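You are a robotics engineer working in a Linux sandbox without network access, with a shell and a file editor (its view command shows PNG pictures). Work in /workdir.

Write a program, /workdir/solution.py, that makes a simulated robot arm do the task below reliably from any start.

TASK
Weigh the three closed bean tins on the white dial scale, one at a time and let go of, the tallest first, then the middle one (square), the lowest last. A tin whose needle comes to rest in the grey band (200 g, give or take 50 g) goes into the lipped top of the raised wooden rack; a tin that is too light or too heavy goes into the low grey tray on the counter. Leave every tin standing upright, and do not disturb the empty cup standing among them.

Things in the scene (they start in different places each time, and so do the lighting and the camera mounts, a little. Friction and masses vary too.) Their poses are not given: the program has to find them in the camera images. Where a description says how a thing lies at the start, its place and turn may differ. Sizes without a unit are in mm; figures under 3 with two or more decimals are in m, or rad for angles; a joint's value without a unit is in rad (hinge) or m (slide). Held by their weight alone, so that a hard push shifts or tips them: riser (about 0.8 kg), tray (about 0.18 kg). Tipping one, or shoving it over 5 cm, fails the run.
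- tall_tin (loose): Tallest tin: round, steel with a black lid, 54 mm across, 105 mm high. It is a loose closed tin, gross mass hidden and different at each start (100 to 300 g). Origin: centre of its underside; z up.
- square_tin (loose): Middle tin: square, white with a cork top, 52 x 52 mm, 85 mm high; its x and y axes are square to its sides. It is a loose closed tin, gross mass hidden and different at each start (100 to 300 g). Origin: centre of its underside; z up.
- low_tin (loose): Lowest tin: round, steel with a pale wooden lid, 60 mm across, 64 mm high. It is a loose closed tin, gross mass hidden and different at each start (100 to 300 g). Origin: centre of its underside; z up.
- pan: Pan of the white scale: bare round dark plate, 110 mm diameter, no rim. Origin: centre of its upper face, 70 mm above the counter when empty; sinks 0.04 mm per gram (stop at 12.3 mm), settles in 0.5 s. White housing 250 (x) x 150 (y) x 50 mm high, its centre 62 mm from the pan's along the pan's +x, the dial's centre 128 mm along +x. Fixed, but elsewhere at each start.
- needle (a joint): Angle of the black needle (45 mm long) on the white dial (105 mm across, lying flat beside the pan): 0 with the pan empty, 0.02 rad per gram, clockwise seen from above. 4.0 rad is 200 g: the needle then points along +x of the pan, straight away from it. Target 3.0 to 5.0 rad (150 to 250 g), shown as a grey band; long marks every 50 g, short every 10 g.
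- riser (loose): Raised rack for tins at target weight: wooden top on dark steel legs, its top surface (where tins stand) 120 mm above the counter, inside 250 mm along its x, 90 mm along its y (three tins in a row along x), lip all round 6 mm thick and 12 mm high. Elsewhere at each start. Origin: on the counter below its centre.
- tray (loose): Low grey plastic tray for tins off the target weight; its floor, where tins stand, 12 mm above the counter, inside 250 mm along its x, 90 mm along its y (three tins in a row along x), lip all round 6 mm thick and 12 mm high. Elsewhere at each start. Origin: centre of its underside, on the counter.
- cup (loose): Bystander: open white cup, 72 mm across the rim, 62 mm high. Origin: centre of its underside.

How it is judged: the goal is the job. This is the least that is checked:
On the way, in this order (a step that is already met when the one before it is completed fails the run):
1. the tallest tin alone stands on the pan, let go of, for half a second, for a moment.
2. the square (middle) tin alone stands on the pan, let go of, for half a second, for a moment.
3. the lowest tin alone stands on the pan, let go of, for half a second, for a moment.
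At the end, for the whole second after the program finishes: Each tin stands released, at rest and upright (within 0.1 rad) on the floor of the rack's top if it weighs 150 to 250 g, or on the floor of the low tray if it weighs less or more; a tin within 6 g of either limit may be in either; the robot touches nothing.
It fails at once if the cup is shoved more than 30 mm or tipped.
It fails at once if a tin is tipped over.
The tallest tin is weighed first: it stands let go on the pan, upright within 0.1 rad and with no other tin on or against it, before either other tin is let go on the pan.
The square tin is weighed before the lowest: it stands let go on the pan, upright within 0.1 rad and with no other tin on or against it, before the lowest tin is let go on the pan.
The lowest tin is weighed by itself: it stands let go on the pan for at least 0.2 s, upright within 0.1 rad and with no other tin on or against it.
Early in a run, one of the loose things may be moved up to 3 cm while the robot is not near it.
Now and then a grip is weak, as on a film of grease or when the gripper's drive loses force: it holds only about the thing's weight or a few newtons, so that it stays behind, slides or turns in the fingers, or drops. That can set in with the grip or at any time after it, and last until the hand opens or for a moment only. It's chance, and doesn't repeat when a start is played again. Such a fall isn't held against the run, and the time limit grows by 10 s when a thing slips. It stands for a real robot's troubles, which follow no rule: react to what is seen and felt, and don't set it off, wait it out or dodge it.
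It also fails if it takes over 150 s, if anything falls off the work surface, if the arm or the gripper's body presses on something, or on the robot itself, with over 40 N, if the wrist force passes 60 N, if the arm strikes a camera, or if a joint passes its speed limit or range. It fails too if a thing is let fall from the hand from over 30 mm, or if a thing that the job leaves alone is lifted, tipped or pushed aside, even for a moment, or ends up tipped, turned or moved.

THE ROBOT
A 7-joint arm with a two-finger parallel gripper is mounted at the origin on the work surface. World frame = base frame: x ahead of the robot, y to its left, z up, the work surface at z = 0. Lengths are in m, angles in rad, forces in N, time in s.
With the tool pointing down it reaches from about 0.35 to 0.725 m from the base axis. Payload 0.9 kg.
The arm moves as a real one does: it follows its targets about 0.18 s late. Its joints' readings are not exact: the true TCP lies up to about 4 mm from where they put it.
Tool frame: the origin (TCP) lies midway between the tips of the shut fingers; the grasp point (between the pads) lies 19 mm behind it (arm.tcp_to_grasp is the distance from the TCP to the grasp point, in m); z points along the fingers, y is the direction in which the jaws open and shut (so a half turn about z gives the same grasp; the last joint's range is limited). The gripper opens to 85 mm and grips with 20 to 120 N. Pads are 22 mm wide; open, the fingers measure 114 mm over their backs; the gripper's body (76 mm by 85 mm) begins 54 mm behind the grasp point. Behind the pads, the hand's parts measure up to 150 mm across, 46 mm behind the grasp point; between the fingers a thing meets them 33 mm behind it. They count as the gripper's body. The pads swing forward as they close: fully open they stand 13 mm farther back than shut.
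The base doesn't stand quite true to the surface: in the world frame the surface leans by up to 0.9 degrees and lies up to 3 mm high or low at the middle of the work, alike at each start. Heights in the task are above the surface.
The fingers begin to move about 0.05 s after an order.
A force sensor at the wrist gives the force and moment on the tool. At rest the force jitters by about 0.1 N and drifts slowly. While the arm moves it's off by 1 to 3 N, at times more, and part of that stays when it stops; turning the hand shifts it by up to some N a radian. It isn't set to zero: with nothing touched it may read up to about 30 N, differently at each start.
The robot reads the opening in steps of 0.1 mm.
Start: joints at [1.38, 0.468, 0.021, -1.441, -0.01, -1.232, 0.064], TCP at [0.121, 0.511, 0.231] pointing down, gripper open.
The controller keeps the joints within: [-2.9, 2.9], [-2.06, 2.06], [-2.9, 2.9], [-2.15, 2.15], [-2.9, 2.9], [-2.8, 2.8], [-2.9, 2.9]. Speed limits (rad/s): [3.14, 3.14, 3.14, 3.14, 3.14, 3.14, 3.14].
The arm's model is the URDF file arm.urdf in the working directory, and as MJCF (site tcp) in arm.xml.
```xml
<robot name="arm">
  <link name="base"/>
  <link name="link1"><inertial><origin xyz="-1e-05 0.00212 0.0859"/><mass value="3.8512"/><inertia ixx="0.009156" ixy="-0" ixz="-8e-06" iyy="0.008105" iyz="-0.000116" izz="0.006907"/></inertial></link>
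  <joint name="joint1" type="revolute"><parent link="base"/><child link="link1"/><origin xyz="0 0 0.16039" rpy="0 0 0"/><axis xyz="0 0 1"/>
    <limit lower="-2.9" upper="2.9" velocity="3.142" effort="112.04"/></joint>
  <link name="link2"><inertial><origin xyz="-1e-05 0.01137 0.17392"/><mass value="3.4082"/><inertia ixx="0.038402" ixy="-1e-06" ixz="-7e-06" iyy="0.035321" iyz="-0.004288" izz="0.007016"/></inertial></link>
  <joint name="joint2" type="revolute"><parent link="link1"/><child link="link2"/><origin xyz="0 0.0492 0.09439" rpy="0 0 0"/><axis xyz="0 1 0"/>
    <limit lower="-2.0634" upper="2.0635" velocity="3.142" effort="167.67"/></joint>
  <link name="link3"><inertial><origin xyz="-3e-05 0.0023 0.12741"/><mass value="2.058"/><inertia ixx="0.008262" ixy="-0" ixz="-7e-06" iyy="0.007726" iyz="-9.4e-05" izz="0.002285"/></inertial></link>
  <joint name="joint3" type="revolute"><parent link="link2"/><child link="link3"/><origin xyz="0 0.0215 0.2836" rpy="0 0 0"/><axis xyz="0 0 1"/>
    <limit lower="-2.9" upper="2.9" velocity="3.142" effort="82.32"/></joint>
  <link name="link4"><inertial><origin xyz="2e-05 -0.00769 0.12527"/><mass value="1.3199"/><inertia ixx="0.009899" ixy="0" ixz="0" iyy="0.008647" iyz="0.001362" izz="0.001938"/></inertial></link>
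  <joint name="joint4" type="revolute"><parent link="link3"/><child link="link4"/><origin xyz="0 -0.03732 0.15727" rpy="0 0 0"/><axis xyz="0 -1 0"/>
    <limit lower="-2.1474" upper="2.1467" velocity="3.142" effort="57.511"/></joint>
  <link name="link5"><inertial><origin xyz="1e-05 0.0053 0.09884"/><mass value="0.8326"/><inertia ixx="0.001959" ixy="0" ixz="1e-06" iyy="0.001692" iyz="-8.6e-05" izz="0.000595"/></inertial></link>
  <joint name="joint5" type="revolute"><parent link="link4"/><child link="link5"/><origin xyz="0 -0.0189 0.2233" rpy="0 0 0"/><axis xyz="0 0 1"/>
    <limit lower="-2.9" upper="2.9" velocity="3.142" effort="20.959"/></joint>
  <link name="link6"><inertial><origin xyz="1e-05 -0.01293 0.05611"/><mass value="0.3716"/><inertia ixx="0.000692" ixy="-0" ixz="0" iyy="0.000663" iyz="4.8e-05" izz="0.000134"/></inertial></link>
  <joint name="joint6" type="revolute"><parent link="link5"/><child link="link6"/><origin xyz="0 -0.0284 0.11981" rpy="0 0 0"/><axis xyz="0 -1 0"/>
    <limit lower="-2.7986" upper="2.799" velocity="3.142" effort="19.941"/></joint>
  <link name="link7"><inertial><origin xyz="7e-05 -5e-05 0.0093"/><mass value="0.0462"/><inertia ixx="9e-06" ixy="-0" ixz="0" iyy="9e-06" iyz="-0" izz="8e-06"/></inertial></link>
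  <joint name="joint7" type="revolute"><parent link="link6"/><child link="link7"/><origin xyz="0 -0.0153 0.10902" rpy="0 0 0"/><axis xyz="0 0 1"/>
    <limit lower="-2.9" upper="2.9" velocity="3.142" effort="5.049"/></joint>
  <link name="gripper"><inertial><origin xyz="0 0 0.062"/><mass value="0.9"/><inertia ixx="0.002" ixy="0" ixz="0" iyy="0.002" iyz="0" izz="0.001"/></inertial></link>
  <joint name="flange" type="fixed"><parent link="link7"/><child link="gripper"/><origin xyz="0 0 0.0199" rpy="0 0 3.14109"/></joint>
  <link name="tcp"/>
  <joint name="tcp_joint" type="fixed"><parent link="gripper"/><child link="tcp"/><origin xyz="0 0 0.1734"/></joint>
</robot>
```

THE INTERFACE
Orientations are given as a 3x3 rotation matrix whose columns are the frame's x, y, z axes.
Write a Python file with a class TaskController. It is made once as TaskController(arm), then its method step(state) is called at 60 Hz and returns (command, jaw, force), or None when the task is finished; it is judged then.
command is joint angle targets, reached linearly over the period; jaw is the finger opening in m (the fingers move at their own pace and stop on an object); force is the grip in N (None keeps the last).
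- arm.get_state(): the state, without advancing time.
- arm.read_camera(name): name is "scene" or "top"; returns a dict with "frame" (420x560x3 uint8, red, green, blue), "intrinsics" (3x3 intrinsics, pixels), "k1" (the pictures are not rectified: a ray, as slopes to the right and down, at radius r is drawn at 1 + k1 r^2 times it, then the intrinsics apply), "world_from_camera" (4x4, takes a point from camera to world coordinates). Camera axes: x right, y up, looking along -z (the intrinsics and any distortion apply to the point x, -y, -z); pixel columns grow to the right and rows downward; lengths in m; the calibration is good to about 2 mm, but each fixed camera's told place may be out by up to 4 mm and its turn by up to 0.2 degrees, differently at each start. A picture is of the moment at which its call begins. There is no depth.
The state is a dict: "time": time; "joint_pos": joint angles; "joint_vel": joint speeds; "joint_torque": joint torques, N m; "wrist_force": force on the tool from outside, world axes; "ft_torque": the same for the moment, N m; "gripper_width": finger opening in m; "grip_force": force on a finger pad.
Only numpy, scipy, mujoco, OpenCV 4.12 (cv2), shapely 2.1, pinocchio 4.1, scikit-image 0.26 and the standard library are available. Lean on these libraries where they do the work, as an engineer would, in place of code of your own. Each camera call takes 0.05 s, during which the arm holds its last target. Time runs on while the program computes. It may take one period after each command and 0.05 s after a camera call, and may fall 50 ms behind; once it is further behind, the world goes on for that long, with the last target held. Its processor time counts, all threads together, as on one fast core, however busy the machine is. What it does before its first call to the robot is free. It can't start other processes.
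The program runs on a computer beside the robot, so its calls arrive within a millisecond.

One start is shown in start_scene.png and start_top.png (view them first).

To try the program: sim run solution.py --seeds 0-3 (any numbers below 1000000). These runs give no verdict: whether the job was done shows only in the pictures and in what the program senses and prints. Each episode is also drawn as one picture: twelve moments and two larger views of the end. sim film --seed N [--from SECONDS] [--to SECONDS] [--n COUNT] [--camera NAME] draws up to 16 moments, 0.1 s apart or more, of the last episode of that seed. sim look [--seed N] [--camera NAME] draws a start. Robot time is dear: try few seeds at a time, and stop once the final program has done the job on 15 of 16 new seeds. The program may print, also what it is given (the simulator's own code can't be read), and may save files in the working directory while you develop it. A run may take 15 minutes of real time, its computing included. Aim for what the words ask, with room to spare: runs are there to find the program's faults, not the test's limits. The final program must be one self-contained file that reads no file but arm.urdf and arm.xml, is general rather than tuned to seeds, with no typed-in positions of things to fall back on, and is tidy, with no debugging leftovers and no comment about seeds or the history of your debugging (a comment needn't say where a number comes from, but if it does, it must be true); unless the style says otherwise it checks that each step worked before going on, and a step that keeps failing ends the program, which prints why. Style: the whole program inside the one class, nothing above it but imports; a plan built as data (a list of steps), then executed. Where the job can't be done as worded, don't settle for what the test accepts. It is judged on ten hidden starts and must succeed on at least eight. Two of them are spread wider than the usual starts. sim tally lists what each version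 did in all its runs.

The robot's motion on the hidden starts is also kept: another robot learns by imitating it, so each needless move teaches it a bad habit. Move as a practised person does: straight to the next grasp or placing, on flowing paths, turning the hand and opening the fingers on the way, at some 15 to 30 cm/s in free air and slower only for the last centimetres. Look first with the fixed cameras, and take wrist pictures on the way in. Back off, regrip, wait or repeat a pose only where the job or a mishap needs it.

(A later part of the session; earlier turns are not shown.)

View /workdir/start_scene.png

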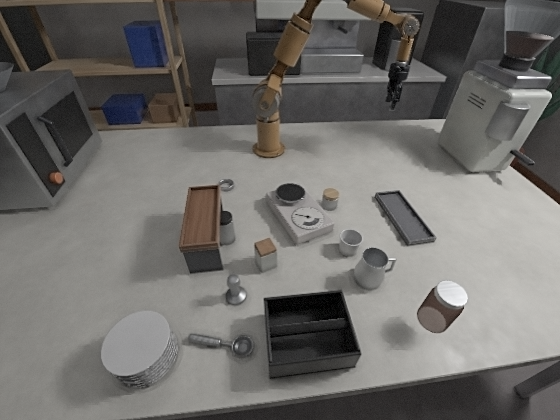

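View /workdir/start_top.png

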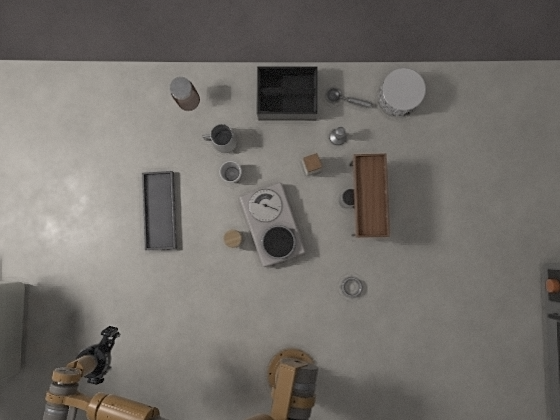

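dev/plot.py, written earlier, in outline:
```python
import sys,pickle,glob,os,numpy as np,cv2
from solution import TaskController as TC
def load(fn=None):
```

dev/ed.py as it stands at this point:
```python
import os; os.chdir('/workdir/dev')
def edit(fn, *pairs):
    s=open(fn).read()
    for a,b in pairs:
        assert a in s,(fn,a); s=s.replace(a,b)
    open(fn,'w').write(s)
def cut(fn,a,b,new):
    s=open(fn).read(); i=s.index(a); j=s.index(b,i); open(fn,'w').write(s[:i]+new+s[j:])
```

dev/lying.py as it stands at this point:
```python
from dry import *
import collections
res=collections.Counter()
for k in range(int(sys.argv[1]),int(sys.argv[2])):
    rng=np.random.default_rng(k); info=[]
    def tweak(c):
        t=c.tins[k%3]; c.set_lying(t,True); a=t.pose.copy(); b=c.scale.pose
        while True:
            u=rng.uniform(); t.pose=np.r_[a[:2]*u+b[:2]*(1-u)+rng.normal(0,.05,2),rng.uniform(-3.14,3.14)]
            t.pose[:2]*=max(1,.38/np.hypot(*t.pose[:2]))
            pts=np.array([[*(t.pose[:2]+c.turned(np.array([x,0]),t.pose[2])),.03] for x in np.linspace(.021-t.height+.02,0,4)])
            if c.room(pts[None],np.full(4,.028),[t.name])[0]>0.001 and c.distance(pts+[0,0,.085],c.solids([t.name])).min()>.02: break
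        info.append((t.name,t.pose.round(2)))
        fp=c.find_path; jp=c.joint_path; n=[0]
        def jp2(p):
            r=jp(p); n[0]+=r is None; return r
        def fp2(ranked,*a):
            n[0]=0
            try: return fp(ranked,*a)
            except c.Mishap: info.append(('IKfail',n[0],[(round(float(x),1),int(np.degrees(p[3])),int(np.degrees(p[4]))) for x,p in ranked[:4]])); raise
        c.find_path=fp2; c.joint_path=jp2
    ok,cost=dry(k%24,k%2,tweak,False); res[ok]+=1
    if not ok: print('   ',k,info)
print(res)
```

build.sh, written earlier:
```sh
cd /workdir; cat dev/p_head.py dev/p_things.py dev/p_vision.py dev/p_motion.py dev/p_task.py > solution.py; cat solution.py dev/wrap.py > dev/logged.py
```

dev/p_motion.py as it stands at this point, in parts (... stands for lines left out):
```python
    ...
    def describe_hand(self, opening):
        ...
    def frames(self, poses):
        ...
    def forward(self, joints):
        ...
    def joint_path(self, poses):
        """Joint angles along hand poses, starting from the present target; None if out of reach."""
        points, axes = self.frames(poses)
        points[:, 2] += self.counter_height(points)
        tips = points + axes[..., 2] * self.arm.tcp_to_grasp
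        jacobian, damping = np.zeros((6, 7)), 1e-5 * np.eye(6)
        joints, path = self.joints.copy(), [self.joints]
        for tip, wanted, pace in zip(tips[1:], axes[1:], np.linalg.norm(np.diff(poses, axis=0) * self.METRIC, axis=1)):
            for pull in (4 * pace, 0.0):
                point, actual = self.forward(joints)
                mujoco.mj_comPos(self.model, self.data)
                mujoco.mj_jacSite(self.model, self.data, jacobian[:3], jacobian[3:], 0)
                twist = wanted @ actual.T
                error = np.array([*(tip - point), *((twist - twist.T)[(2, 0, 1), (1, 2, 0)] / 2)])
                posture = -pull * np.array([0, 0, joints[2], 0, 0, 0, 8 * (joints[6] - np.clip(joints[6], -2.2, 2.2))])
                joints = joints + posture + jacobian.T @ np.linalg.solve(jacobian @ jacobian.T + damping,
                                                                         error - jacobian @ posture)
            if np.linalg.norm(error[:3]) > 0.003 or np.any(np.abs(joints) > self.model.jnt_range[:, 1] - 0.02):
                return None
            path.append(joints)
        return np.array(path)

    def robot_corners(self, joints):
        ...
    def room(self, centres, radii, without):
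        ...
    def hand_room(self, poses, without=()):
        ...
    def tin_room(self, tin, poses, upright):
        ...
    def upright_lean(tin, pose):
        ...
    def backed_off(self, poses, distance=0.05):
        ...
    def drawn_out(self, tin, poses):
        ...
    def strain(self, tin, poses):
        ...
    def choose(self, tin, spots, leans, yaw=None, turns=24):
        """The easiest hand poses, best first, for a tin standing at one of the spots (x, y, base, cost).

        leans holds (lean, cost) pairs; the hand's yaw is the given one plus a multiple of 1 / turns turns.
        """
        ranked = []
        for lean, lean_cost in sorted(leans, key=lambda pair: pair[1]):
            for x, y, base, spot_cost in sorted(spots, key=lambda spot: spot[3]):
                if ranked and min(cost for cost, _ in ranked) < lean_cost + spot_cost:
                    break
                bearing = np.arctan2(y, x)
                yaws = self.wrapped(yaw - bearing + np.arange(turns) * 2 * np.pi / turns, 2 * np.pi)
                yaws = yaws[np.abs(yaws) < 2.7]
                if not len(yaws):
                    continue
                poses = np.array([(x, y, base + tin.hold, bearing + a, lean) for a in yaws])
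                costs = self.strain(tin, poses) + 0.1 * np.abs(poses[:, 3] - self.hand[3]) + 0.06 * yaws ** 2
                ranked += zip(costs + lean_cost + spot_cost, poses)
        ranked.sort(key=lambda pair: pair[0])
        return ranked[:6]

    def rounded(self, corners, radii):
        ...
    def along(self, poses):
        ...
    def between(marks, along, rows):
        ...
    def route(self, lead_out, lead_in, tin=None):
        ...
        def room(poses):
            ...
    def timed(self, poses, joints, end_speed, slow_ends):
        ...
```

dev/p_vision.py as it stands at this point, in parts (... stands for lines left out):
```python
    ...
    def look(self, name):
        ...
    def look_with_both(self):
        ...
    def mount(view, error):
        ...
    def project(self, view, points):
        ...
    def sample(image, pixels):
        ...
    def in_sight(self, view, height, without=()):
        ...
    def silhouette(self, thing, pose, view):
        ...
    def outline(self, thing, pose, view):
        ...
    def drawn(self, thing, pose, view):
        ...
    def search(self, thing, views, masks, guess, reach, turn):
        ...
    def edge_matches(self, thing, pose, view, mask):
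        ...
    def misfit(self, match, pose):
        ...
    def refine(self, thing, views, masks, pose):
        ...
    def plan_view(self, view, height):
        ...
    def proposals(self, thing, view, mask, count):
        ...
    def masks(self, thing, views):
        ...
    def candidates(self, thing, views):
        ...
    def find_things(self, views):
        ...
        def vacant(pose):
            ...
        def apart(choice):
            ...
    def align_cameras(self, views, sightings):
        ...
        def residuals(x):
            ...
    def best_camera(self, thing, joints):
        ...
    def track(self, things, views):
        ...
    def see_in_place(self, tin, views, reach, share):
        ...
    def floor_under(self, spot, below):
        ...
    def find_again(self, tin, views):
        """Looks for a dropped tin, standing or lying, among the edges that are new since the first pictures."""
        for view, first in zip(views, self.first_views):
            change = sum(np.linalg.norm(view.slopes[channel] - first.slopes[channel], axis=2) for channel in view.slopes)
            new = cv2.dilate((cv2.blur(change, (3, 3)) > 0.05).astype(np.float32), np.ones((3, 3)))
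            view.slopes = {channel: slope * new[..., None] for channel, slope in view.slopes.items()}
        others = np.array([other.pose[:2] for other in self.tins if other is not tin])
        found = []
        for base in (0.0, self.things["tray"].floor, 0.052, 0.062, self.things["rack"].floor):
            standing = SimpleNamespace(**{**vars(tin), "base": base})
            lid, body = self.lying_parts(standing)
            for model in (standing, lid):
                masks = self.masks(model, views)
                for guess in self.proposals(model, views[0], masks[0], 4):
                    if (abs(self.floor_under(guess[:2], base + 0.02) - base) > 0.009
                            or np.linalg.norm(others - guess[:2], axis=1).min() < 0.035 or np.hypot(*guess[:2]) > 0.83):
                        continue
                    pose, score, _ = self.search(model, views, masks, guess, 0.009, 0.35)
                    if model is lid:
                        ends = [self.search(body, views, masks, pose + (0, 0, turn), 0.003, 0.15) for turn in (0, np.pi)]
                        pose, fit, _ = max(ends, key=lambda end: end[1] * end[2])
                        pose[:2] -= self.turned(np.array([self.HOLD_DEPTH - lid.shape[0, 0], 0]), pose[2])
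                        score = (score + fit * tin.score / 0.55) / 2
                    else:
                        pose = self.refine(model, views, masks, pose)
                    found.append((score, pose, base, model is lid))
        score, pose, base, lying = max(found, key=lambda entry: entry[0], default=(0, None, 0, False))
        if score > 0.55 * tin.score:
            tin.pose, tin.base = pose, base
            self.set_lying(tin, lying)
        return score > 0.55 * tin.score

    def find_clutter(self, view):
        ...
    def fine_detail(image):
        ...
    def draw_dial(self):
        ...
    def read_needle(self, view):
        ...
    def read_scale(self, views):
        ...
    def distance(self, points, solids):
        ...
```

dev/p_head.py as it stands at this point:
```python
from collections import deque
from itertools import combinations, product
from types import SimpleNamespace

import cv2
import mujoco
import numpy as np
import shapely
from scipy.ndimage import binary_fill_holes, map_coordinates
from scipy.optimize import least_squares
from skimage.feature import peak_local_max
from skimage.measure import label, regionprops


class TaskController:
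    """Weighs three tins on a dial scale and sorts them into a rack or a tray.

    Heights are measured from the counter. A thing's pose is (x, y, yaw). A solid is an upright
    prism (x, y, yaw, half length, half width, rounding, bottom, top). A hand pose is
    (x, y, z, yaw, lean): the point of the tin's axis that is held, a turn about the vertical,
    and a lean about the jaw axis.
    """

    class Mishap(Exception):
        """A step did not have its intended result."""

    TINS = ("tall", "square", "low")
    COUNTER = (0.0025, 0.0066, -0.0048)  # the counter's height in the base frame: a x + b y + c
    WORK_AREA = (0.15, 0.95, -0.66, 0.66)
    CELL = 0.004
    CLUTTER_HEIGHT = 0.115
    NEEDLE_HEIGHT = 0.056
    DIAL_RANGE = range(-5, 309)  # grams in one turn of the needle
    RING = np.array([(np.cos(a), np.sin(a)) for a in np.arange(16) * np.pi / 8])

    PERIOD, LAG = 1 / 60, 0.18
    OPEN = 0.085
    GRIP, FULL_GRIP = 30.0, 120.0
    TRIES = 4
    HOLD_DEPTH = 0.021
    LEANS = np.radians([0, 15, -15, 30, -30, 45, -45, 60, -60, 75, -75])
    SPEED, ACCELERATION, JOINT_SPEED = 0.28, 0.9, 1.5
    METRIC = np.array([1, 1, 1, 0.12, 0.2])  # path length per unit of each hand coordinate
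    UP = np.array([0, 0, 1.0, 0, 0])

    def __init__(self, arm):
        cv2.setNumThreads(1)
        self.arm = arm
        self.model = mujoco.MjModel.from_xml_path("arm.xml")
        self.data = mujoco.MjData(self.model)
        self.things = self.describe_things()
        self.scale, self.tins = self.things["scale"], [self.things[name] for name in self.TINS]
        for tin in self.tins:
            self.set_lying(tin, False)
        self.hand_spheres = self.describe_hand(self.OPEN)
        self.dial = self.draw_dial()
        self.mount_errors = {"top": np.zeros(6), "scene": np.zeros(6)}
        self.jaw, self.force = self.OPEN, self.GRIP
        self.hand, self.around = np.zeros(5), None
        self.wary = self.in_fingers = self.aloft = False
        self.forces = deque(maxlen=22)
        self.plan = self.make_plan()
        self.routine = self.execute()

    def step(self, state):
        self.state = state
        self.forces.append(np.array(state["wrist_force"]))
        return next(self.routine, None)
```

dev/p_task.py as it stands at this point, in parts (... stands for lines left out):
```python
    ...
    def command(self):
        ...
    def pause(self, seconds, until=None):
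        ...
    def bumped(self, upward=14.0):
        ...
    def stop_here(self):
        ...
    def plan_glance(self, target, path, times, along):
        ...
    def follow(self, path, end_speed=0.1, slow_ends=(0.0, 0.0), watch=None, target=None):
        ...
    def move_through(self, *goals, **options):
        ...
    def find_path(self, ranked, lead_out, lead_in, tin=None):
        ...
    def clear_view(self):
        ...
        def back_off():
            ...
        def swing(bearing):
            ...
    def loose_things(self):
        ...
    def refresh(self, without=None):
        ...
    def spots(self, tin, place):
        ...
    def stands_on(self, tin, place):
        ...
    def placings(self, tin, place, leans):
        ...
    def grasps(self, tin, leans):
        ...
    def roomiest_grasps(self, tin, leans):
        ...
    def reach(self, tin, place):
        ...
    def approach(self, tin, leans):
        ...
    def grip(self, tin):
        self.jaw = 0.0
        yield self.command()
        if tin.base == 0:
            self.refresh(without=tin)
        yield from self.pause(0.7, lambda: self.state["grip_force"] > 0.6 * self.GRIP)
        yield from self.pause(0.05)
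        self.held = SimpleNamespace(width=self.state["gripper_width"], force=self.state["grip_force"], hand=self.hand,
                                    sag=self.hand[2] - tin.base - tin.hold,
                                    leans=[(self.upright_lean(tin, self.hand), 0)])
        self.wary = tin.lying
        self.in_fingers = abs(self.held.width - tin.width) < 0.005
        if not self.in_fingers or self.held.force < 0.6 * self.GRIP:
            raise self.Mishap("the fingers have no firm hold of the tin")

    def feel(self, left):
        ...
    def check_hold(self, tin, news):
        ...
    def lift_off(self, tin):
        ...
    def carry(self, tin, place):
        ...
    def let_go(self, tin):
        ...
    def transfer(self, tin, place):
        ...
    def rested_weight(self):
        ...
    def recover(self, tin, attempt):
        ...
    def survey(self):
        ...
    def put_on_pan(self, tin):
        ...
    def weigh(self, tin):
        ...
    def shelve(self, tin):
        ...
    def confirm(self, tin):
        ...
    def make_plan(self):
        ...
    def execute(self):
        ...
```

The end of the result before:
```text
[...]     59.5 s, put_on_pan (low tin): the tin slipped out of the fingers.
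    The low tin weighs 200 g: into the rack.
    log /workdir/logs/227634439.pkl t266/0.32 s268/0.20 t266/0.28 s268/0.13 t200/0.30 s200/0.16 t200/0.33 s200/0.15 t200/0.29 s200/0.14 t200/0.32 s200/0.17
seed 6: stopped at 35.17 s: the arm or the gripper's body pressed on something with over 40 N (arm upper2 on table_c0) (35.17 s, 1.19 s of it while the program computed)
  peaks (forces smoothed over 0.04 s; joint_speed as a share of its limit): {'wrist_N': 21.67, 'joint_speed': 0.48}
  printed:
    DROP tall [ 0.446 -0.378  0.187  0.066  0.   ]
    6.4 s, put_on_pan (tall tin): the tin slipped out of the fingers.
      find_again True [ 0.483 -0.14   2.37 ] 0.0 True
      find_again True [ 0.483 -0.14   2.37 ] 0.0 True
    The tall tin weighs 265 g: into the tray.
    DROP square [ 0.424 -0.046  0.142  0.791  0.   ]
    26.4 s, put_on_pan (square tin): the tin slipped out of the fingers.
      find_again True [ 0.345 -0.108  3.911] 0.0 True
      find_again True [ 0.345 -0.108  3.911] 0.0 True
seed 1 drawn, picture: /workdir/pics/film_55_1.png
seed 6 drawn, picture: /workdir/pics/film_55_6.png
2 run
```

```bash
cd /workdir; sim film --seed 6 --from 29 --to 35.2 --n 12; cat > dev/t9.py <<'E'
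from plot import *
o=load('logs/227634439.pkl'); d=np.array(o.doing)
for k in np.nonzero((d[1:]!='grip')&(d[:-1]=='grip'))[0]: print('%.1f'%o.t[k],o.w[k].round(4),o.g[k].round(1),o.hand[k],o.F[k]-o.F[0])
for fn in sorted(glob.glob('logs/*.pkl')):
    o=load(fn); z=[]
    for q in o.q[::5]: o.c.forward(q); z.append(o.c.data.xpos[[4,5,6],2].copy())
    print(fn,np.min(z,0),np.abs(o.q[:,2]).max().round(2),o.q[:,3].max().round(2),o.q[:,1].max().round(2))
E
python dev/t9.py
```

View /workdir/pics/part_4_6.png

```text
picture: /workdir/pics/part_4_6.png
4.5 0.0532 33.5 [ 0.552 -0.098  0.084  0.785  0.   ] [ 0.351  0.713 12.395]
11.0 0.0591 28.6 [ 0.465 -0.015  0.039 -1.364 -0.785] [-1.417 -1.156  9.675]
18.1 0.0602 28.3 [ 0.475 -0.015  0.039  1.778  0.785] [ 0.229 -2.335 10.878]
24.8 0.057 29.6 [ 0.486 -0.015  0.039  1.63   0.785] [-0.592 -1.917  7.241]
31.2 0.0528 34.9 [0.36  0.341 0.146 1.51  0.   ] [0.557 0.22  0.089]
37.5 0.0514 35.3 [ 0.539  0.12   0.064 -0.139  0.   ] [-0.439  1.34   9.609]
44.4 0.0516 33.4 [ 0.441  0.24   0.026  1.692 -0.   ] [-0.395  0.654  9.008]
51.0 0.0513 39.0 [0.36  0.341 0.126 1.772 0.   ] [ 0.445 -0.032  0.634]
58.0 0.059 34.4 [0.7   0.163 0.043 0.    0.   ] [-1.571 -0.055  8.951]
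61.8 0.059 33.4 [0.533 0.253 0.043 1.465 0.   ] [ 0.161  0.449 13.493]
65.7 0.0588 37.8 [0.36  0.341 0.105 1.248 0.   ] [0.037 0.372 0.729]
logs/225768563.pkl [0.45  0.368 0.325] 0.26 -0.82 1.1
logs/226138818.pkl [0.566 0.436 0.367] 0.09 -1.37 0.79
logs/226162711.pkl [0.398 0.28  0.219] 0.22 -0.63 1.24
logs/226164019.pkl [0.507 0.389 0.326] 0.23 -0.91 0.96
logs/226166522.pkl [0.516 0.405 0.297] 0.22 -1.1 0.94
logs/226593677.pkl [0.534 0.355 0.248] 0.47 -1.22 0.89
logs/226784017.pkl [0.469 0.385 0.325] 0.16 -0.68 1.06
logs/226786946.pkl [0.471 0.378 0.276] 0.64 -0.74 1.06
logs/226790704.pkl [0.489 0.398 0.324] 0.23 -0.81 1.0
logs/226793247.pkl [0.398 0.274 0.219] 0.39 -0.86 1.24
logs/226849645.pkl [0.519 0.396 0.323] 0.21 -1.11 0.93
logs/226852382.pkl [0.49  0.41  0.323] 0.22 -0.79 1.01
logs/226916721.pkl [0.54  0.426 0.364] 0.21 -1.18 0.87
logs/227448725.pkl [0.448 0.368 0.315] 0.19 -0.61 1.11
logs/227454974.pkl [0.481 0.403 0.324] 0.18 -0.77 1.02
logs/227457882.pkl [0.423 0.283 0.192] 0.52 -0.94 1.17
logs/227458338.pkl [0.444 0.313 0.193] 0.35 -0.77 1.13
logs/227634439.pkl [0.414 0.232 0.13 ] 0.81 -0.8 1.14
```

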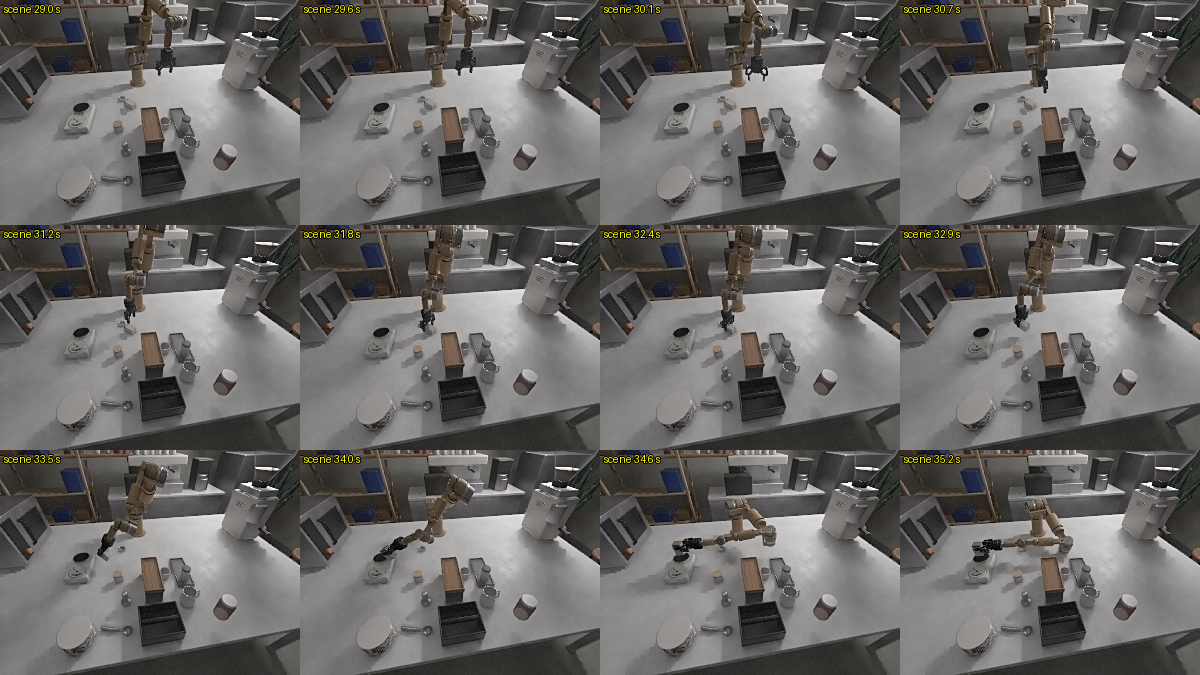

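```bash
cd /workdir/dev; python - <<'E'
from ed import *
edit('p_motion.py',("""            if np.linalg.norm(error[:3]) > 0.003 or np.any(np.abs(joints) > self.model.jnt_range[:, 1] - 0.02):
""","""            elbow_up = self.data.body("link4").xpos[2] > 0.34 and joints[3] < -0.2
            in_range = np.all(np.abs(joints) < self.model.jnt_range[:, 1] - 0.02)
            if np.linalg.norm(error[:3]) > 0.003 or not elbow_up or not in_range:
"""),("None if out of reach.","None if the arm cannot keep to them."),("ranked[:6]","ranked[:12]"))
edit('p_vision.py',('''for base in (0.0, self.things["tray"].floor, 0.052, 0.062, self.things["rack"].floor):''',"for base in self.RESTING_HEIGHTS:"),
 ("""                    if (abs(self.floor_under(guess[:2], base + 0.02) - base) > 0.009
                            or np.linalg.norm(others - guess[:2], axis=1).min() < 0.035 or np.hypot(*guess[:2]) > 0.83):
""","""                    floor = self.floor_under(guess[:2], base + 0.02)
                    borne = -0.013 < base - floor < (0.013 if floor and model is lid else 0.005)
                    if not borne or np.linalg.norm(others - guess[:2], axis=1).min() < 0.035 or np.hypot(*guess[:2]) > 0.83:
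"""))
edit('p_head.py',("    NEEDLE_HEIGHT","    RESTING_HEIGHTS = (0.0, 0.012, 0.024, 0.052, 0.062, 0.12, 0.132)  # counter, tray, scale and rack\n    NEEDLE_HEIGHT"))
edit('p_task.py',("abs(self.held.width - tin.width) < 0.005","abs(self.held.width - tin.width) < (0.008 if tin.lying else 0.005)"))
E
cd ..; sh dev/build.sh; export OMP_NUM_THREADS=1; (python dev/dry.py $(seq 0 35) > /tmp/d.txt) & (python dev/lying.py 0 60 > /tmp/l.txt) & (python dev/wide.py 0 72 > /tmp/w1.txt) & (python dev/wide.py 72 144 >/tmp/w2.txt); wait; grep -c . /tmp/d.txt; grep Giv /tmp/d.txt | cut -c1-200; grep ',7[45]' /tmp/d.txt | cut -c1-200; grep -v Giving /tmp/l.txt | cut -c1-170; cut -c1-300 /tmp/w1.txt /tmp/w2.txt
```

```text
72
31 1 T10 cpu 0.10 [0.2 1.6 0.1 0.9] (75,0 z0.25)(67,0 z0.20)(16,0 z0.26) 10.3 s, put_on_pan (square tin): there is no clear way for the hand. Giving up: put_on_pan (square tin) failed 1 times.
27 0 T31 cpu 0.08 [0.5 2.  1.7 2.7] c2.0(90,75 z0.25)(-5,75 z0.20)(-5,0 z0.15)(-2,0 z0.26)(-26,0 z0.27)(-35,0 z0.18)(-2,0 z0.24)(0,0 z0.26)(-5,0 z0.28)(-2,0 z0.27)(-2,0 z0.23)
27 1 T38 cpu 0.08 [0.5 1.9 1.7 2.7] c2.0(90,75 z0.25)(-5,75 z0.20)(-5,0 z0.15)(-5,14 z0.15)(0,14 z0.26)(-26,0 z0.18)(-35,0 z0.18)(0,0 z0.24)(0,0 z0.15)(-5,0 z0.20)(0,0 z0.21)(0,0 z0.12)
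31 0 T33 cpu 0.16 [1.  2.  2.  2.9] (75,0 z0.25)(67,0 z0.20)(67,14 z0.15)(47,14 z0.25)c8.1(28,75 z0.26)(97,75 z0.22)(97,0 z0.13)(2,0 z0.24)(-75,45 z0.26)(7,45 z0.16)(7,0 z0.11)(2,0 z0.22)(2,0 z0.23)
    1 [('square', array([0.47, 0.31, 2.82])), ('IKfail', 0, [(29.5, -18, 0), (29.7, 161, 0), (30.7, -18, 14), (31.0, 161, -14)])]
    2 [('low', array([0.43, 0.13, 0.84])), ('IKfail', 0, [(28.5, 47, 0), (29.0, -132, 0), (31.3, 47, -14), (31.8, -132, 14)])]
    3 [('tall', array([0.38, 0.02, 0.52])), ('IKfail', 10, [(0.2, -66, 90), (0.3, 98, 90), (0.4, 113, 90), (0.6, -81, 90)])]
    4 [('square', array([ 0.67, -0.26, -1.41])), ('IKfail', 8, [(0.3, 35, 90), (0.4, 50, 90), (0.4, 65, 90), (0.5, 80, 90)])]
    7 [('square', array([0.38, 0.26, 0.34])), ('IKfail', 10, [(0.1, -4, 90), (0.1, -19, 90), (0.3, -34, 90), (0.4, 145, 90)])]
    19 [('square', array([0.33, 0.28, 0.24])), ('IKfail', 11, [(0.1, -1, 90), (0.1, -16, 90), (0.2, 103, 90), (0.4, 148, 90)])]
    31 [('square', array([ 0.53, -0.07,  0.6 ])), ('IKfail', 0, [(36.3, 34, 0), (36.9, -145, 0), (46.9, 34, -14), (47.5, -145, 14)])]
    38 [('low', array([ 0.6 , -0.17, -0.1 ])), ('IKfail', 12, [(0.0, 4, 0), (0.0, -10, 0), (0.1, 19, 0), (0.2, -25, 0)])]
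    39 [('tall', array([ 0.62, -0.07,  1.  ]))]
    45 [('tall', array([ 0.54, -0.  , -2.85])), ('IKfail', 0, [(37.3, 16, 0), (37.7, 16, 14), (49.1, 16, 29), (164.3, 16, 45)])]
    50 [('low', array([0.4 , 0.17, 2.97])), ('IKfail', 0, [(36.1, -9, 0), (36.7, 170, 0), (42.0, -9, 14), (42.6, 170, -14)])]
Counter({True: 49, False: 11})
Counter({True: 72}) [3.021 2.379 2.193 2.117 1.586 0.962 0.936 0.916]
Counter({True: 72}) [4.578 4.438 3.862 2.493 2.221 2.055 1.651 1.234]
```

```bash
cd /workdir; cat solution.py | head -420; awk 'length>120{print FILENAME":"FNR": "length}' solution.py; wc -l solution.py
```

```bash
cd /workdir; sed -n '421,680p' solution.py
```

```bash
cd /workdir; sed -n '681,$p' solution.py
```

```text
from collections import deque
from itertools import combinations, product
from types import SimpleNamespace

import cv2
import mujoco
import numpy as np
import shapely
from scipy.ndimage import binary_fill_holes, map_coordinates
from scipy.optimize import least_squares
from skimage.feature import peak_local_max
from skimage.measure import label, regionprops


class TaskController:
    """Weighs three tins on a dial scale and sorts them into a rack or a tray.

    Heights are measured from the counter. A thing's pose is (x, y, yaw). A solid is an upright
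    prism (x, y, yaw, half length, half width, rounding, bottom, top). A hand pose is
    (x, y, z, yaw, lean): the point of the tin's axis that is held, a turn about the vertical,
    and a lean about the jaw axis.
    """

    class Mishap(Exception):
        """A step did not have its intended result."""

    TINS = ("tall", "square", "low")
    COUNTER = (0.0025, 0.0066, -0.0048)  # the counter's height in the base frame: a x + b y + c
    WORK_AREA = (0.15, 0.95, -0.66, 0.66)
    CELL = 0.004
    CLUTTER_HEIGHT = 0.115
    RESTING_HEIGHTS = (0.0, 0.012, 0.024, 0.052, 0.062, 0.12, 0.132)  # counter, tray, scale and rack
    NEEDLE_HEIGHT = 0.056
    DIAL_RANGE = range(-5, 309)  # grams in one turn of the needle
    RING = np.array([(np.cos(a), np.sin(a)) for a in np.arange(16) * np.pi / 8])

    PERIOD, LAG = 1 / 60, 0.18
    OPEN = 0.085
    GRIP, FULL_GRIP = 30.0, 120.0
    TRIES = 4
    HOLD_DEPTH = 0.021
    LEANS = np.radians([0, 15, -15, 30, -30, 45, -45, 60, -60, 75, -75])
    SPEED, ACCELERATION, JOINT_SPEED = 0.28, 0.9, 1.5
    METRIC = np.array([1, 1, 1, 0.12, 0.2])  # path length per unit of each hand coordinate
    UP = np.array([0, 0, 1.0, 0, 0])

    def __init__(self, arm):
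        cv2.setNumThreads(1)
        self.arm = arm
        self.model = mujoco.MjModel.from_xml_path("arm.xml")
        self.data = mujoco.MjData(self.model)
        self.things = self.describe_things()
        self.scale, self.tins = self.things["scale"], [self.things[name] for name in self.TINS]
        for tin in self.tins:
            self.set_lying(tin, False)
        self.hand_spheres = self.describe_hand(self.OPEN)
        self.dial = self.draw_dial()
        self.mount_errors = {"top": np.zeros(6), "scene": np.zeros(6)}
        self.jaw, self.force = self.OPEN, self.GRIP
        self.hand, self.around = np.zeros(5), None
        self.wary = self.in_fingers = self.aloft = False
        self.forces = deque(maxlen=22)
        self.plan = self.make_plan()
        self.routine = self.execute()

    def step(self, state):
        self.state = state
        self.forces.append(np.array(state["wrist_force"]))
        return next(self.routine, None)

    # ------------------------------------------------------------------ the things

    @staticmethod
    def arc(radius, top, side, sign, count, centre=0.0, spread=np.pi):
        """Edge points (x, y, top height, height where facing a camera, normal) on a circle."""
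        a = (np.arange(count) + 0.5) / count * 2 * spread - spread
        c, s = np.cos(a), np.sin(a)
        return np.c_[centre + radius * c, radius * s, [top] * count, [side] * count, sign * c, sign * s]

    @staticmethod
    def oblong(half_x, half_y, top, side, sign, count_x, count_y):
        """Edge points, as for arc, on a rectangle."""
        along_x = np.linspace(0.005 - half_x, half_x - 0.005, count_x)
        along_y = np.linspace(0.005 - half_y, half_y - 0.005, count_y)
        return np.array([(x, s * half_y, top, side, 0, s * sign) for s in (-1, 1) for x in along_x]
                        + [(s * half_x, y, top, side, s * sign, 0) for s in (-1, 1) for y in along_y])

    def describe_things(self):
        """Outlines, whose normals point to the brighter or warmer side, and solids of all things."""
        def thing(name, channel, edges, solids, period=0.0, **more):
            return name, SimpleNamespace(name=name, channel=channel, edges=np.vstack(edges), period=period,
                                         solids=np.array(solids, float), pose=None, base=0.0, shape=None, **more)

        def lipped(bottom, floor):
            return [(0, 0, 0, 0.131, 0.051, 0, bottom, floor)] + [
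                lip for s in (-1, 1) for lip in ((0, s * 0.048, 0, 0.131, 0.003, 0, floor, floor + 0.012),
                                                 (s * 0.128, 0, 0, 0.003, 0.051, 0, floor, floor + 0.012))]

        arc, oblong = self.arc, self.oblong
        legs = [(s * 0.122, 0, 0, 0.006, 0.048, 0, 0, 0.11) for s in (-1, 1)]
        return dict([
            thing("rack", "warmth", [oblong(0.1303, 0.0503, 0.132, 0.110, -1, 16, 10)],
                  lipped(0.108, 0.12) + legs, np.pi, floor=0.12),
            thing("scale", "light", [arc(0.0498, 0.07, 0.07, 1, 28), arc(0.0395, 0.053, 0.053, 1, 12, 0.128, 0.9),
                                     arc(0.0225, 0.053, 0.053, -1, 8, 0.128, 0.9),
                                     arc(0.0508, 0.053, 0.053, -1, 16, 0.128)],
                  [(0.062, 0, 0, 0.125, 0.075, 0, 0, 0.055), (0, 0, 0, 0, 0, 0.055, 0.05, 0.07)],
                  2 * np.pi, floor=0.07),
            thing("tray", "light", [oblong(0.131, 0.051, 0.024, 0.0, 1, 16, 10)],
                  lipped(0, 0.012), np.pi, floor=0.012),
            thing("low", "warmth", [arc(0.0288, 0.064, 0.055, -1, 32)], [], height=0.064, width=0.060),
            thing("square", "warmth", [oblong(0.0245, 0.0245, 0.085, 0.0775, -1, 8, 8)],
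                  [], np.pi / 2, height=0.085, width=0.052),
            thing("tall", "light", [arc(0.0259, 0.105, 0.096, 1, 32)], [], height=0.105, width=0.054),
            thing("cup", "light", [arc(0.0378, 0.062, 0.062, -1, 24), arc(0.0292, 0.062, 0.062, 1, 24)],
                  [(0, 0, 0, 0, 0, 0.036, 0, 0.062)]),
        ])

    def set_lying(self, tin, lying):
        """A standing tin's pose is that of its axis; a lying one's is its holding point, its x toward the lid."""
        half = tin.width / 2
        tin.lying, tin.hold = lying, half if lying else tin.height - self.HOLD_DEPTH
        section = (half, half, 0) if tin.period else (0, 0, half)
        tin.solids = np.array([(self.HOLD_DEPTH - tin.height / 2, 0, 0, tin.height / 2, half, 0, 0, tin.width)
                               if lying else (0, 0, 0, *section, 0, tin.height)])

    def lying_parts(self, tin):
        """The lid and the whole of a tin on its side, as things to be looked for, about the lid's centre."""
        half, lid = tin.width / 2, tin.edges[0, 2] - tin.edges[0, 3]
        section = (np.sign(self.RING[2::4]) if tin.period else self.RING) * half + (0, half)
        sign = 1 if tin.channel == "light" else -1
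        return [SimpleNamespace(name=tin.name, base=tin.base, period=np.pi, channel=channel, sign=polarity,
                                edges=self.oblong(0.006, half, half, half, sign, 2, 10),
                                shape=np.array([(x, y, z) for x in (lid / 2, start) for y, z in section]))
                for channel, polarity, start in ((tin.channel, sign, -lid / 2), ("light", 0, lid / 2 - tin.height))]

    @staticmethod
    def turned(xy, angle):
        c, s = np.cos(angle), np.sin(angle)
        return np.stack([c * xy[..., 0] - s * xy[..., 1], s * xy[..., 0] + c * xy[..., 1]], -1)

    @staticmethod
    def wrapped(angle, period):
        return (angle + period / 2) % period - period / 2

    def placed(self, thing):
        """A thing's solids, where it now stands."""
        solids = thing.solids.copy()
        solids[:, :2] = self.turned(solids[:, :2], thing.pose[2]) + thing.pose[:2]
        solids[:, 2] = thing.pose[2]
        solids[:, 6:] += thing.base
        return solids

    def solids(self, without=()):
        """The solids of all things found so far."""
        return np.vstack([np.zeros((0, 8))] + [self.placed(thing) for thing in self.things.values()
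                                               if thing.pose is not None and thing.name not in without])

    def corners(self, solid):
        x, y, yaw, half_x, half_y, rounding, bottom, top = solid
        ring = self.RING if rounding else self.RING[1::4]
        flat = self.turned(np.sign(ring.round(6)) * (half_x, half_y) + ring * rounding, yaw) + (x, y)
        return np.vstack([np.c_[flat, [z] * len(flat)] for z in (bottom, top)])

    def counter_height(self, points):
        return points[..., :2] @ self.COUNTER[:2] + self.COUNTER[2]

    # ------------------------------------------------------------------ seeing

    def look(self, name):
        """Takes a picture and prepares its brightness and wood-colour gradients."""
        shot = self.arm.read_camera(name)
        red, green, blue = cv2.split(shot["frame"].astype(np.float32))
        grey = (red + green + blue) / 3
        level = cv2.blur(grey, (7, 7)) + 8
        tint = np.median(red[::8, ::8] / (blue[::8, ::8] + 1))
        slopes = {}
        for channel, image in (("light", grey), ("warmth", red - tint * blue)):
            image = cv2.GaussianBlur(image, (3, 3), 0.6)
            slopes[channel] = cv2.merge([cv2.Sobel(image, -1, 1 - k, k, scale=1 / 8) / level for k in (0, 1)])
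        view = SimpleNamespace(name=name, grey=grey, slopes=slopes, told=shot["world_from_camera"],
                               lens=shot["intrinsics"], k1=shot["k1"], robot=self.robot_corners(self.state["joint_pos"]))
        self.mount(view, self.mount_errors[name])
        return view

    def look_with_both(self):
        return [self.look("top"), self.look("scene")]

    @staticmethod
    def mount(view, error):
        view.place = view.told[:3, 3] + error[:3]
        view.axes = cv2.Rodrigues(error[3:])[0] @ view.told[:3, :3] * (1, -1, -1)

    def project(self, view, points):
        rays = points - view.place
        rays[..., 2] += self.counter_height(points)
        rays = rays @ view.axes
        slope = rays[..., :2] / rays[..., 2:]
        slope *= 1 + view.k1 * (slope[..., :1] ** 2 + slope[..., 1:] ** 2)
        return slope * (view.lens[0, 0], view.lens[1, 1]) + view.lens[:2, 2]

    @staticmethod
    def sample(image, pixels):
        return cv2.remap(image, pixels.astype(np.float32), None, cv2.INTER_LINEAR)

    def in_sight(self, view, height, without=()):
        """Mask of the pixels at which nothing known stands in front of a point at this height."""
        mask = np.ones(view.grey.shape, np.float32)
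        for shape in view.robot + [self.corners(s) for s in self.solids(without) if s[7] > height + 0.004]:
            if shape[:, 2].max() > height:
                pixels = self.project(view, np.maximum(shape, (-9, -9, height)))
                hull = cv2.convexHull(np.round(pixels).astype(np.int32))
                cv2.fillConvexPoly(mask, hull, 0)
        return cv2.erode(mask, np.ones((3, 3), np.uint8))

    def silhouette(self, thing, pose, view):
        """Points and normals of a convex shape's silhouette, cast on the level of its middle."""
        level, camera = thing.base + thing.edges[0, 2], view.place
        flat = self.turned(thing.shape[:, :2], pose[2]) + pose[:2] - camera[:2]
        flat = camera[:2] + flat * (camera[2] - level) / (camera[2] - thing.base - thing.shape[:, 2:])
        ring = shapely.orient_polygons(shapely.MultiPoint(flat).convex_hull).exterior
        marks = (np.arange(32) + 0.5) / 32
        before, after = (shapely.get_coordinates(ring.interpolate(marks + step, normalized=True)) for step in (-0.004, 0.004))
        outward = (after - before)[:, ::-1] * (1, -1) / np.linalg.norm(after - before, axis=1, keepdims=True)
        return np.c_[(before + after) / 2, [level] * len(marks)], outward * (thing.sign or 1)

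    def outline(self, thing, pose, view):
        """Points of a thing's outline as this camera sees it, and their normals."""
        if thing.shape is not None:
            return self.silhouette(thing, pose, view)
        flat = self.turned(thing.edges[:, :2], pose[2])
        normals = self.turned(thing.edges[:, 4:], pose[2])
        outward = normals * np.sign(np.sum(normals * flat, 1, keepdims=True))
        facing = np.sum(outward * (view.place[:2] - flat - pose[:2]), 1) > 0
        return np.c_[flat + pose[:2], np.where(facing, thing.edges[:, 3], thing.edges[:, 2]) + thing.base], normals

    def drawn(self, thing, pose, view):
        """The outline's pixels, its normals in the picture, and pixels per metre along x and y."""
        points, normals = self.outline(thing, pose, view)
        pixels, ahead, aside = self.project(view, points + np.array([[[0, 0, 0]], [[1e-3, 0, 0]], [[0, 1e-3, 0]]]))
        scale = np.stack([ahead - pixels, aside - pixels]) * 1e3
        tangents = normals[:, :1] * scale[1] - normals[:, 1:] * scale[0]
        across = tangents[:, ::-1] * (-1, 1)
        return pixels, across / np.linalg.norm(across, axis=1, keepdims=True), scale

    def search(self, thing, views, masks, guess, reach, turn):
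        """Best pose on a grid about a guess, its score (0 to 1), and the share of the outline in sight."""
        steps = np.arange(-round(reach / 0.003), round(reach / 0.003) + 1) * 0.003
        shifts = np.stack(np.meshgrid(steps, steps), -1).reshape(-1, 2).astype(np.float32)
        pitch = 0.004 / np.abs(thing.edges[:, :2]).max()
        count = round(min(turn, thing.period / 2) / pitch)
        best = (guess, -np.inf, 0.0)
        for yaw in guess[2] + np.arange(-count, count + 1) * pitch:
            votes = seen = 0
            for view, mask in zip(views, masks):
                pixels, across, scale = self.drawn(thing, np.r_[guess[:2], yaw], view)
                spots = (shifts @ scale.reshape(2, -1).astype(np.float32)).reshape(len(shifts), -1, 2)
                spots += pixels.astype(np.float32)
                slope, visible = self.sample(view.slopes[thing.channel], spots), self.sample(mask, spots)
                across = across.astype(np.float32)
                rise = slope[..., 0] * across[:, 0] + slope[..., 1] * across[:, 1]
                if thing.shape is not None and not thing.sign:
                    rise = np.abs(rise)
                steepness = np.hypot(slope[..., 0], slope[..., 1]) + 1e-6
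                votes = votes + np.mean(visible * rise * (rise / steepness) ** 2 / (steepness + 0.05), 1)
                seen = seen + visible.mean(1)
            scores = votes / (seen + 0.15)
            k = scores.argmax()
            if scores[k] > best[1]:
                best = (np.r_[guess[:2] + shifts[k], yaw], scores[k], seen[k])
        return best

    def edge_matches(self, thing, pose, view, mask):
        """Where, across the outline, the picture's edges lie, and how far each is to be trusted."""
        pixels, across, _ = self.drawn(thing, pose, view)
        offsets = np.linspace(-1.75, 1.75, 15)
        slope = self.sample(view.slopes[thing.channel], pixels[:, None] + offsets[:, None] * across[:, None])
        rise = np.einsum("nkc,nc->nk", slope, across)
        peak = np.maximum(rise.max(1), 0)
        weight = np.maximum(rise - 0.6 * peak[:, None], 0) + 1e-9
        found = pixels + across * (weight @ offsets / weight.sum(1))[:, None]
        return thing, view, found, across * (self.sample(mask, pixels[None])[0] * peak / (peak + 0.05))[:, None]

    def misfit(self, match, pose):
        thing, view, found, across = match
        return np.sum((self.project(view, self.outline(thing, pose, view)[0]) - found) * across, 1)

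    def refine(self, thing, views, masks, pose):
        matches = [self.edge_matches(thing, pose, view, mask) for view, mask in zip(views, masks)]
        unit = np.array([1e-3, 1e-3, 1e-2 * bool(thing.period)])
        fit = least_squares(lambda d: np.concatenate([self.misfit(m, pose + d * unit) for m in matches] + [0.05 * d]),
                            np.zeros(3), loss="soft_l1", f_scale=0.3, diff_step=1e-3, max_nfev=4)
        return pose + fit.x * unit

    def plan_view(self, view, height):
        """Pixels of a grid laid over the work area at a height, and the grid's points."""
        (x0, x1, y0, y1), cell = self.WORK_AREA, self.CELL
        grid = np.stack(np.meshgrid(np.arange(x0, x1, cell), np.arange(y0, y1, cell), [height]), -1)[:, :, 0]
        return self.project(view, grid), grid

    def proposals(self, thing, view, mask, count):
        """The poses anywhere in the work area at which the outline best fits the overhead picture."""
        cell = self.CELL
        pixels, grid = self.plan_view(view, thing.edges[0, 2] + thing.base)
        slope = self.sample(view.slopes[thing.channel], pixels)
        slope *= (self.sample(mask, pixels) / (np.linalg.norm(slope, axis=2) + 0.05))[..., None]
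        slope = cv2.GaussianBlur(slope @ np.float32(view.axes[:2, :2].T), (3, 3), 0.6)
        size = np.abs(thing.edges[:, :2]).max()
        pad = int(1.2 * size / cell) + 4
        padded = np.pad(slope.transpose(2, 0, 1), ((0, 0), (pad, pad), (pad, pad)))
        rows, cols = grid.shape[:2]
        yaws = np.arange(0, thing.period + 1e-6, 0.008 / size)
        scores = np.zeros((len(yaws), rows, cols), np.float32)
        for score, yaw in zip(scores, yaws):
            spots = np.round(self.turned(thing.edges[::2, :2], yaw) / cell).astype(int) + pad
            for (i, j), normal in zip(spots, self.turned(thing.edges[::2, 4:], yaw)):
                for k in (0, 1):
                    cv2.scaleAdd(padded[k, j:j + rows, i:i + cols], normal[k], score, score)
        peaks = peak_local_max(scores.max(0), min_distance=5, num_peaks=count)
        return [np.r_[grid[j, i, :2], yaws[scores[:, j, i].argmax()]] for j, i in peaks]

    def masks(self, thing, views):
        return [self.in_sight(view, thing.edges[0, 2] + thing.base, [thing.name]) for view in views]

    def candidates(self, thing, views):
        """The likely places of a thing, each with its score and its pose in each view."""
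        masks = self.masks(thing, views)
        larger = SimpleNamespace(**{**vars(thing), "edges": thing.edges * (1.2, 1.2, 1, 1, 1, 1)})
        found = []
        for guess in self.proposals(thing, views[0], masks[0], 10 if thing.name in self.TINS else 4):
            above, score, seen = self.search(thing, views[:1], masks[:1], guess, 0.006, 0.1)
            aslant, second, also_seen = self.search(thing, views[1:], masks[1:], above, 0.015, 0.0)
            too_large = max(0.0, self.search(larger, views[:1], masks[:1], above, 0.006, 0.0)[1] - score)
            score = np.average([score, second], weights=(seen + 0.15, also_seen + 0.15)) - 2 * too_large
            found.append(SimpleNamespace(score=score, poses=[above, aslant]))
        return found

    def find_things(self, views):
        """Finds everything without any guess; returns each thing's pose in each view."""
        def vacant(pose):
            return np.all(self.distance(np.r_[pose[:2], 0.04], self.solids()) > 0.012)

        def apart(choice):
            return all(np.linalg.norm(a.poses[0][:2] - b.poses[0][:2]) > 0.04 for a, b in combinations(choice, 2))

        sightings = {}
        for thing in self.things.values():
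            thing.pose = None
        for group in (("rack",), ("scale",), ("tray",), self.TINS, ("cup",)):
            options = [[found for found in self.candidates(self.things[name], views)
                        if found.score > 0.18 and vacant(found.poses[0])] for name in group]
            best = max(filter(apart, product(*options)), key=lambda choice: sum(found.score for found in choice), default=())
            if not best and group != ("cup",):  # a cup that is not recognised is avoided as clutter
                raise self.Mishap(f"cannot make out all of: {', '.join(group)}")
            for name, found in zip(group, best):
                sightings[name] = found.poses
                self.things[name].pose, self.things[name].score = found.poses[0], found.score
        return sightings

    def align_cameras(self, views, sightings):
        """Fits the small errors of both camera mounts and all poses together."""
        things = [self.things[name] for name in sightings]
        matches = []
        for k, thing in enumerate(things):
            for view, mask, pose in zip(views, self.masks(thing, views), sightings[thing.name]):
                pose = self.refine(thing, [view], [mask], pose)
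                matches.append((k, self.edge_matches(thing, pose, view, mask)))
        spread = np.array([0.002] * 3 + [0.0015] * 3)
        starts = np.array([thing.pose for thing in things])
        units = np.array([(0.02, 0.02, 0.2 * bool(thing.period)) for thing in things])

        def residuals(x):
            for view, error in zip(views, x[:12].reshape(2, 6) * spread):
                self.mount_errors[view.name] = error
                self.mount(view, error)
            for thing, pose in zip(things, starts + x[12:].reshape(-1, 3) * units):
                thing.pose = pose
            return np.concatenate([self.misfit(match, things[k].pose) for k, match in matches] + [x])

        residuals(least_squares(residuals, np.zeros(12 + starts.size), max_nfev=3).x)

    def best_camera(self, thing, joints):
        """The largest share of the thing's outline that a camera has in sight with the arm so placed, and its name."""
        robot, shares = self.robot_corners(joints), []
        for first in self.first_views:
            view = SimpleNamespace(**{**vars(first), "robot": robot})
            visible = self.sample(self.masks(thing, [view])[0], self.drawn(thing, thing.pose, view)[0][None])
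            shares.append((visible.mean(), view.name))
        return max(shares)

    def track(self, things, views):
        """Updates the poses of those things that are seen to have been moved, and returns them."""
        moved = []
        for thing in things:
            masks = self.masks(thing, views)
            unmoved = self.search(thing, views, masks, thing.pose, 0.003, 0.0)[1]
            if unmoved < 0.85 * thing.score:
                pose, score, seen = self.search(thing, views, masks, thing.pose, 0.036, 0.07)
                if seen > 0.35 and score > max(0.6 * thing.score, unmoved + 0.08):
                    pose = self.refine(thing, views, masks, pose)
                    for tin in self.tins:
                        if tin.base == getattr(thing, "floor", None):
                            tin.pose = tin.pose + np.r_[pose[:2] - thing.pose[:2], 0]
                    thing.pose = pose
                    moved.append(thing)
        return moved

    def see_in_place(self, tin, views, reach, share):
        """The tin's pose if it is seen standing within reach of where it should be, else None.

        One clear view is enough, as a lid may not stand out from the pan or the rack in the other.
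        """
        masks = self.masks(tin, views)
        pose = self.search(tin, views, masks, tin.pose, reach, 0.35)[0]
        singly = [self.search(tin, [view], [mask], pose, 0.003, 0.0) for view, mask in zip(views, masks)]
        if not tin.lying and any(seen > 0.3 and score > share * tin.score for _, score, seen in singly):
            return self.refine(tin, views, masks, pose)
        return None

    def floor_under(self, spot, below):
solution.py:182: 121
solution.py:223: 126
solution.py:352: 125
solution.py:430: 121
solution.py:443: 124
solution.py:447: 121
solution.py:578: 125
solution.py:775: 127
solution.py:998: 122
solution.py:1076: 121
1147 solution.py
```

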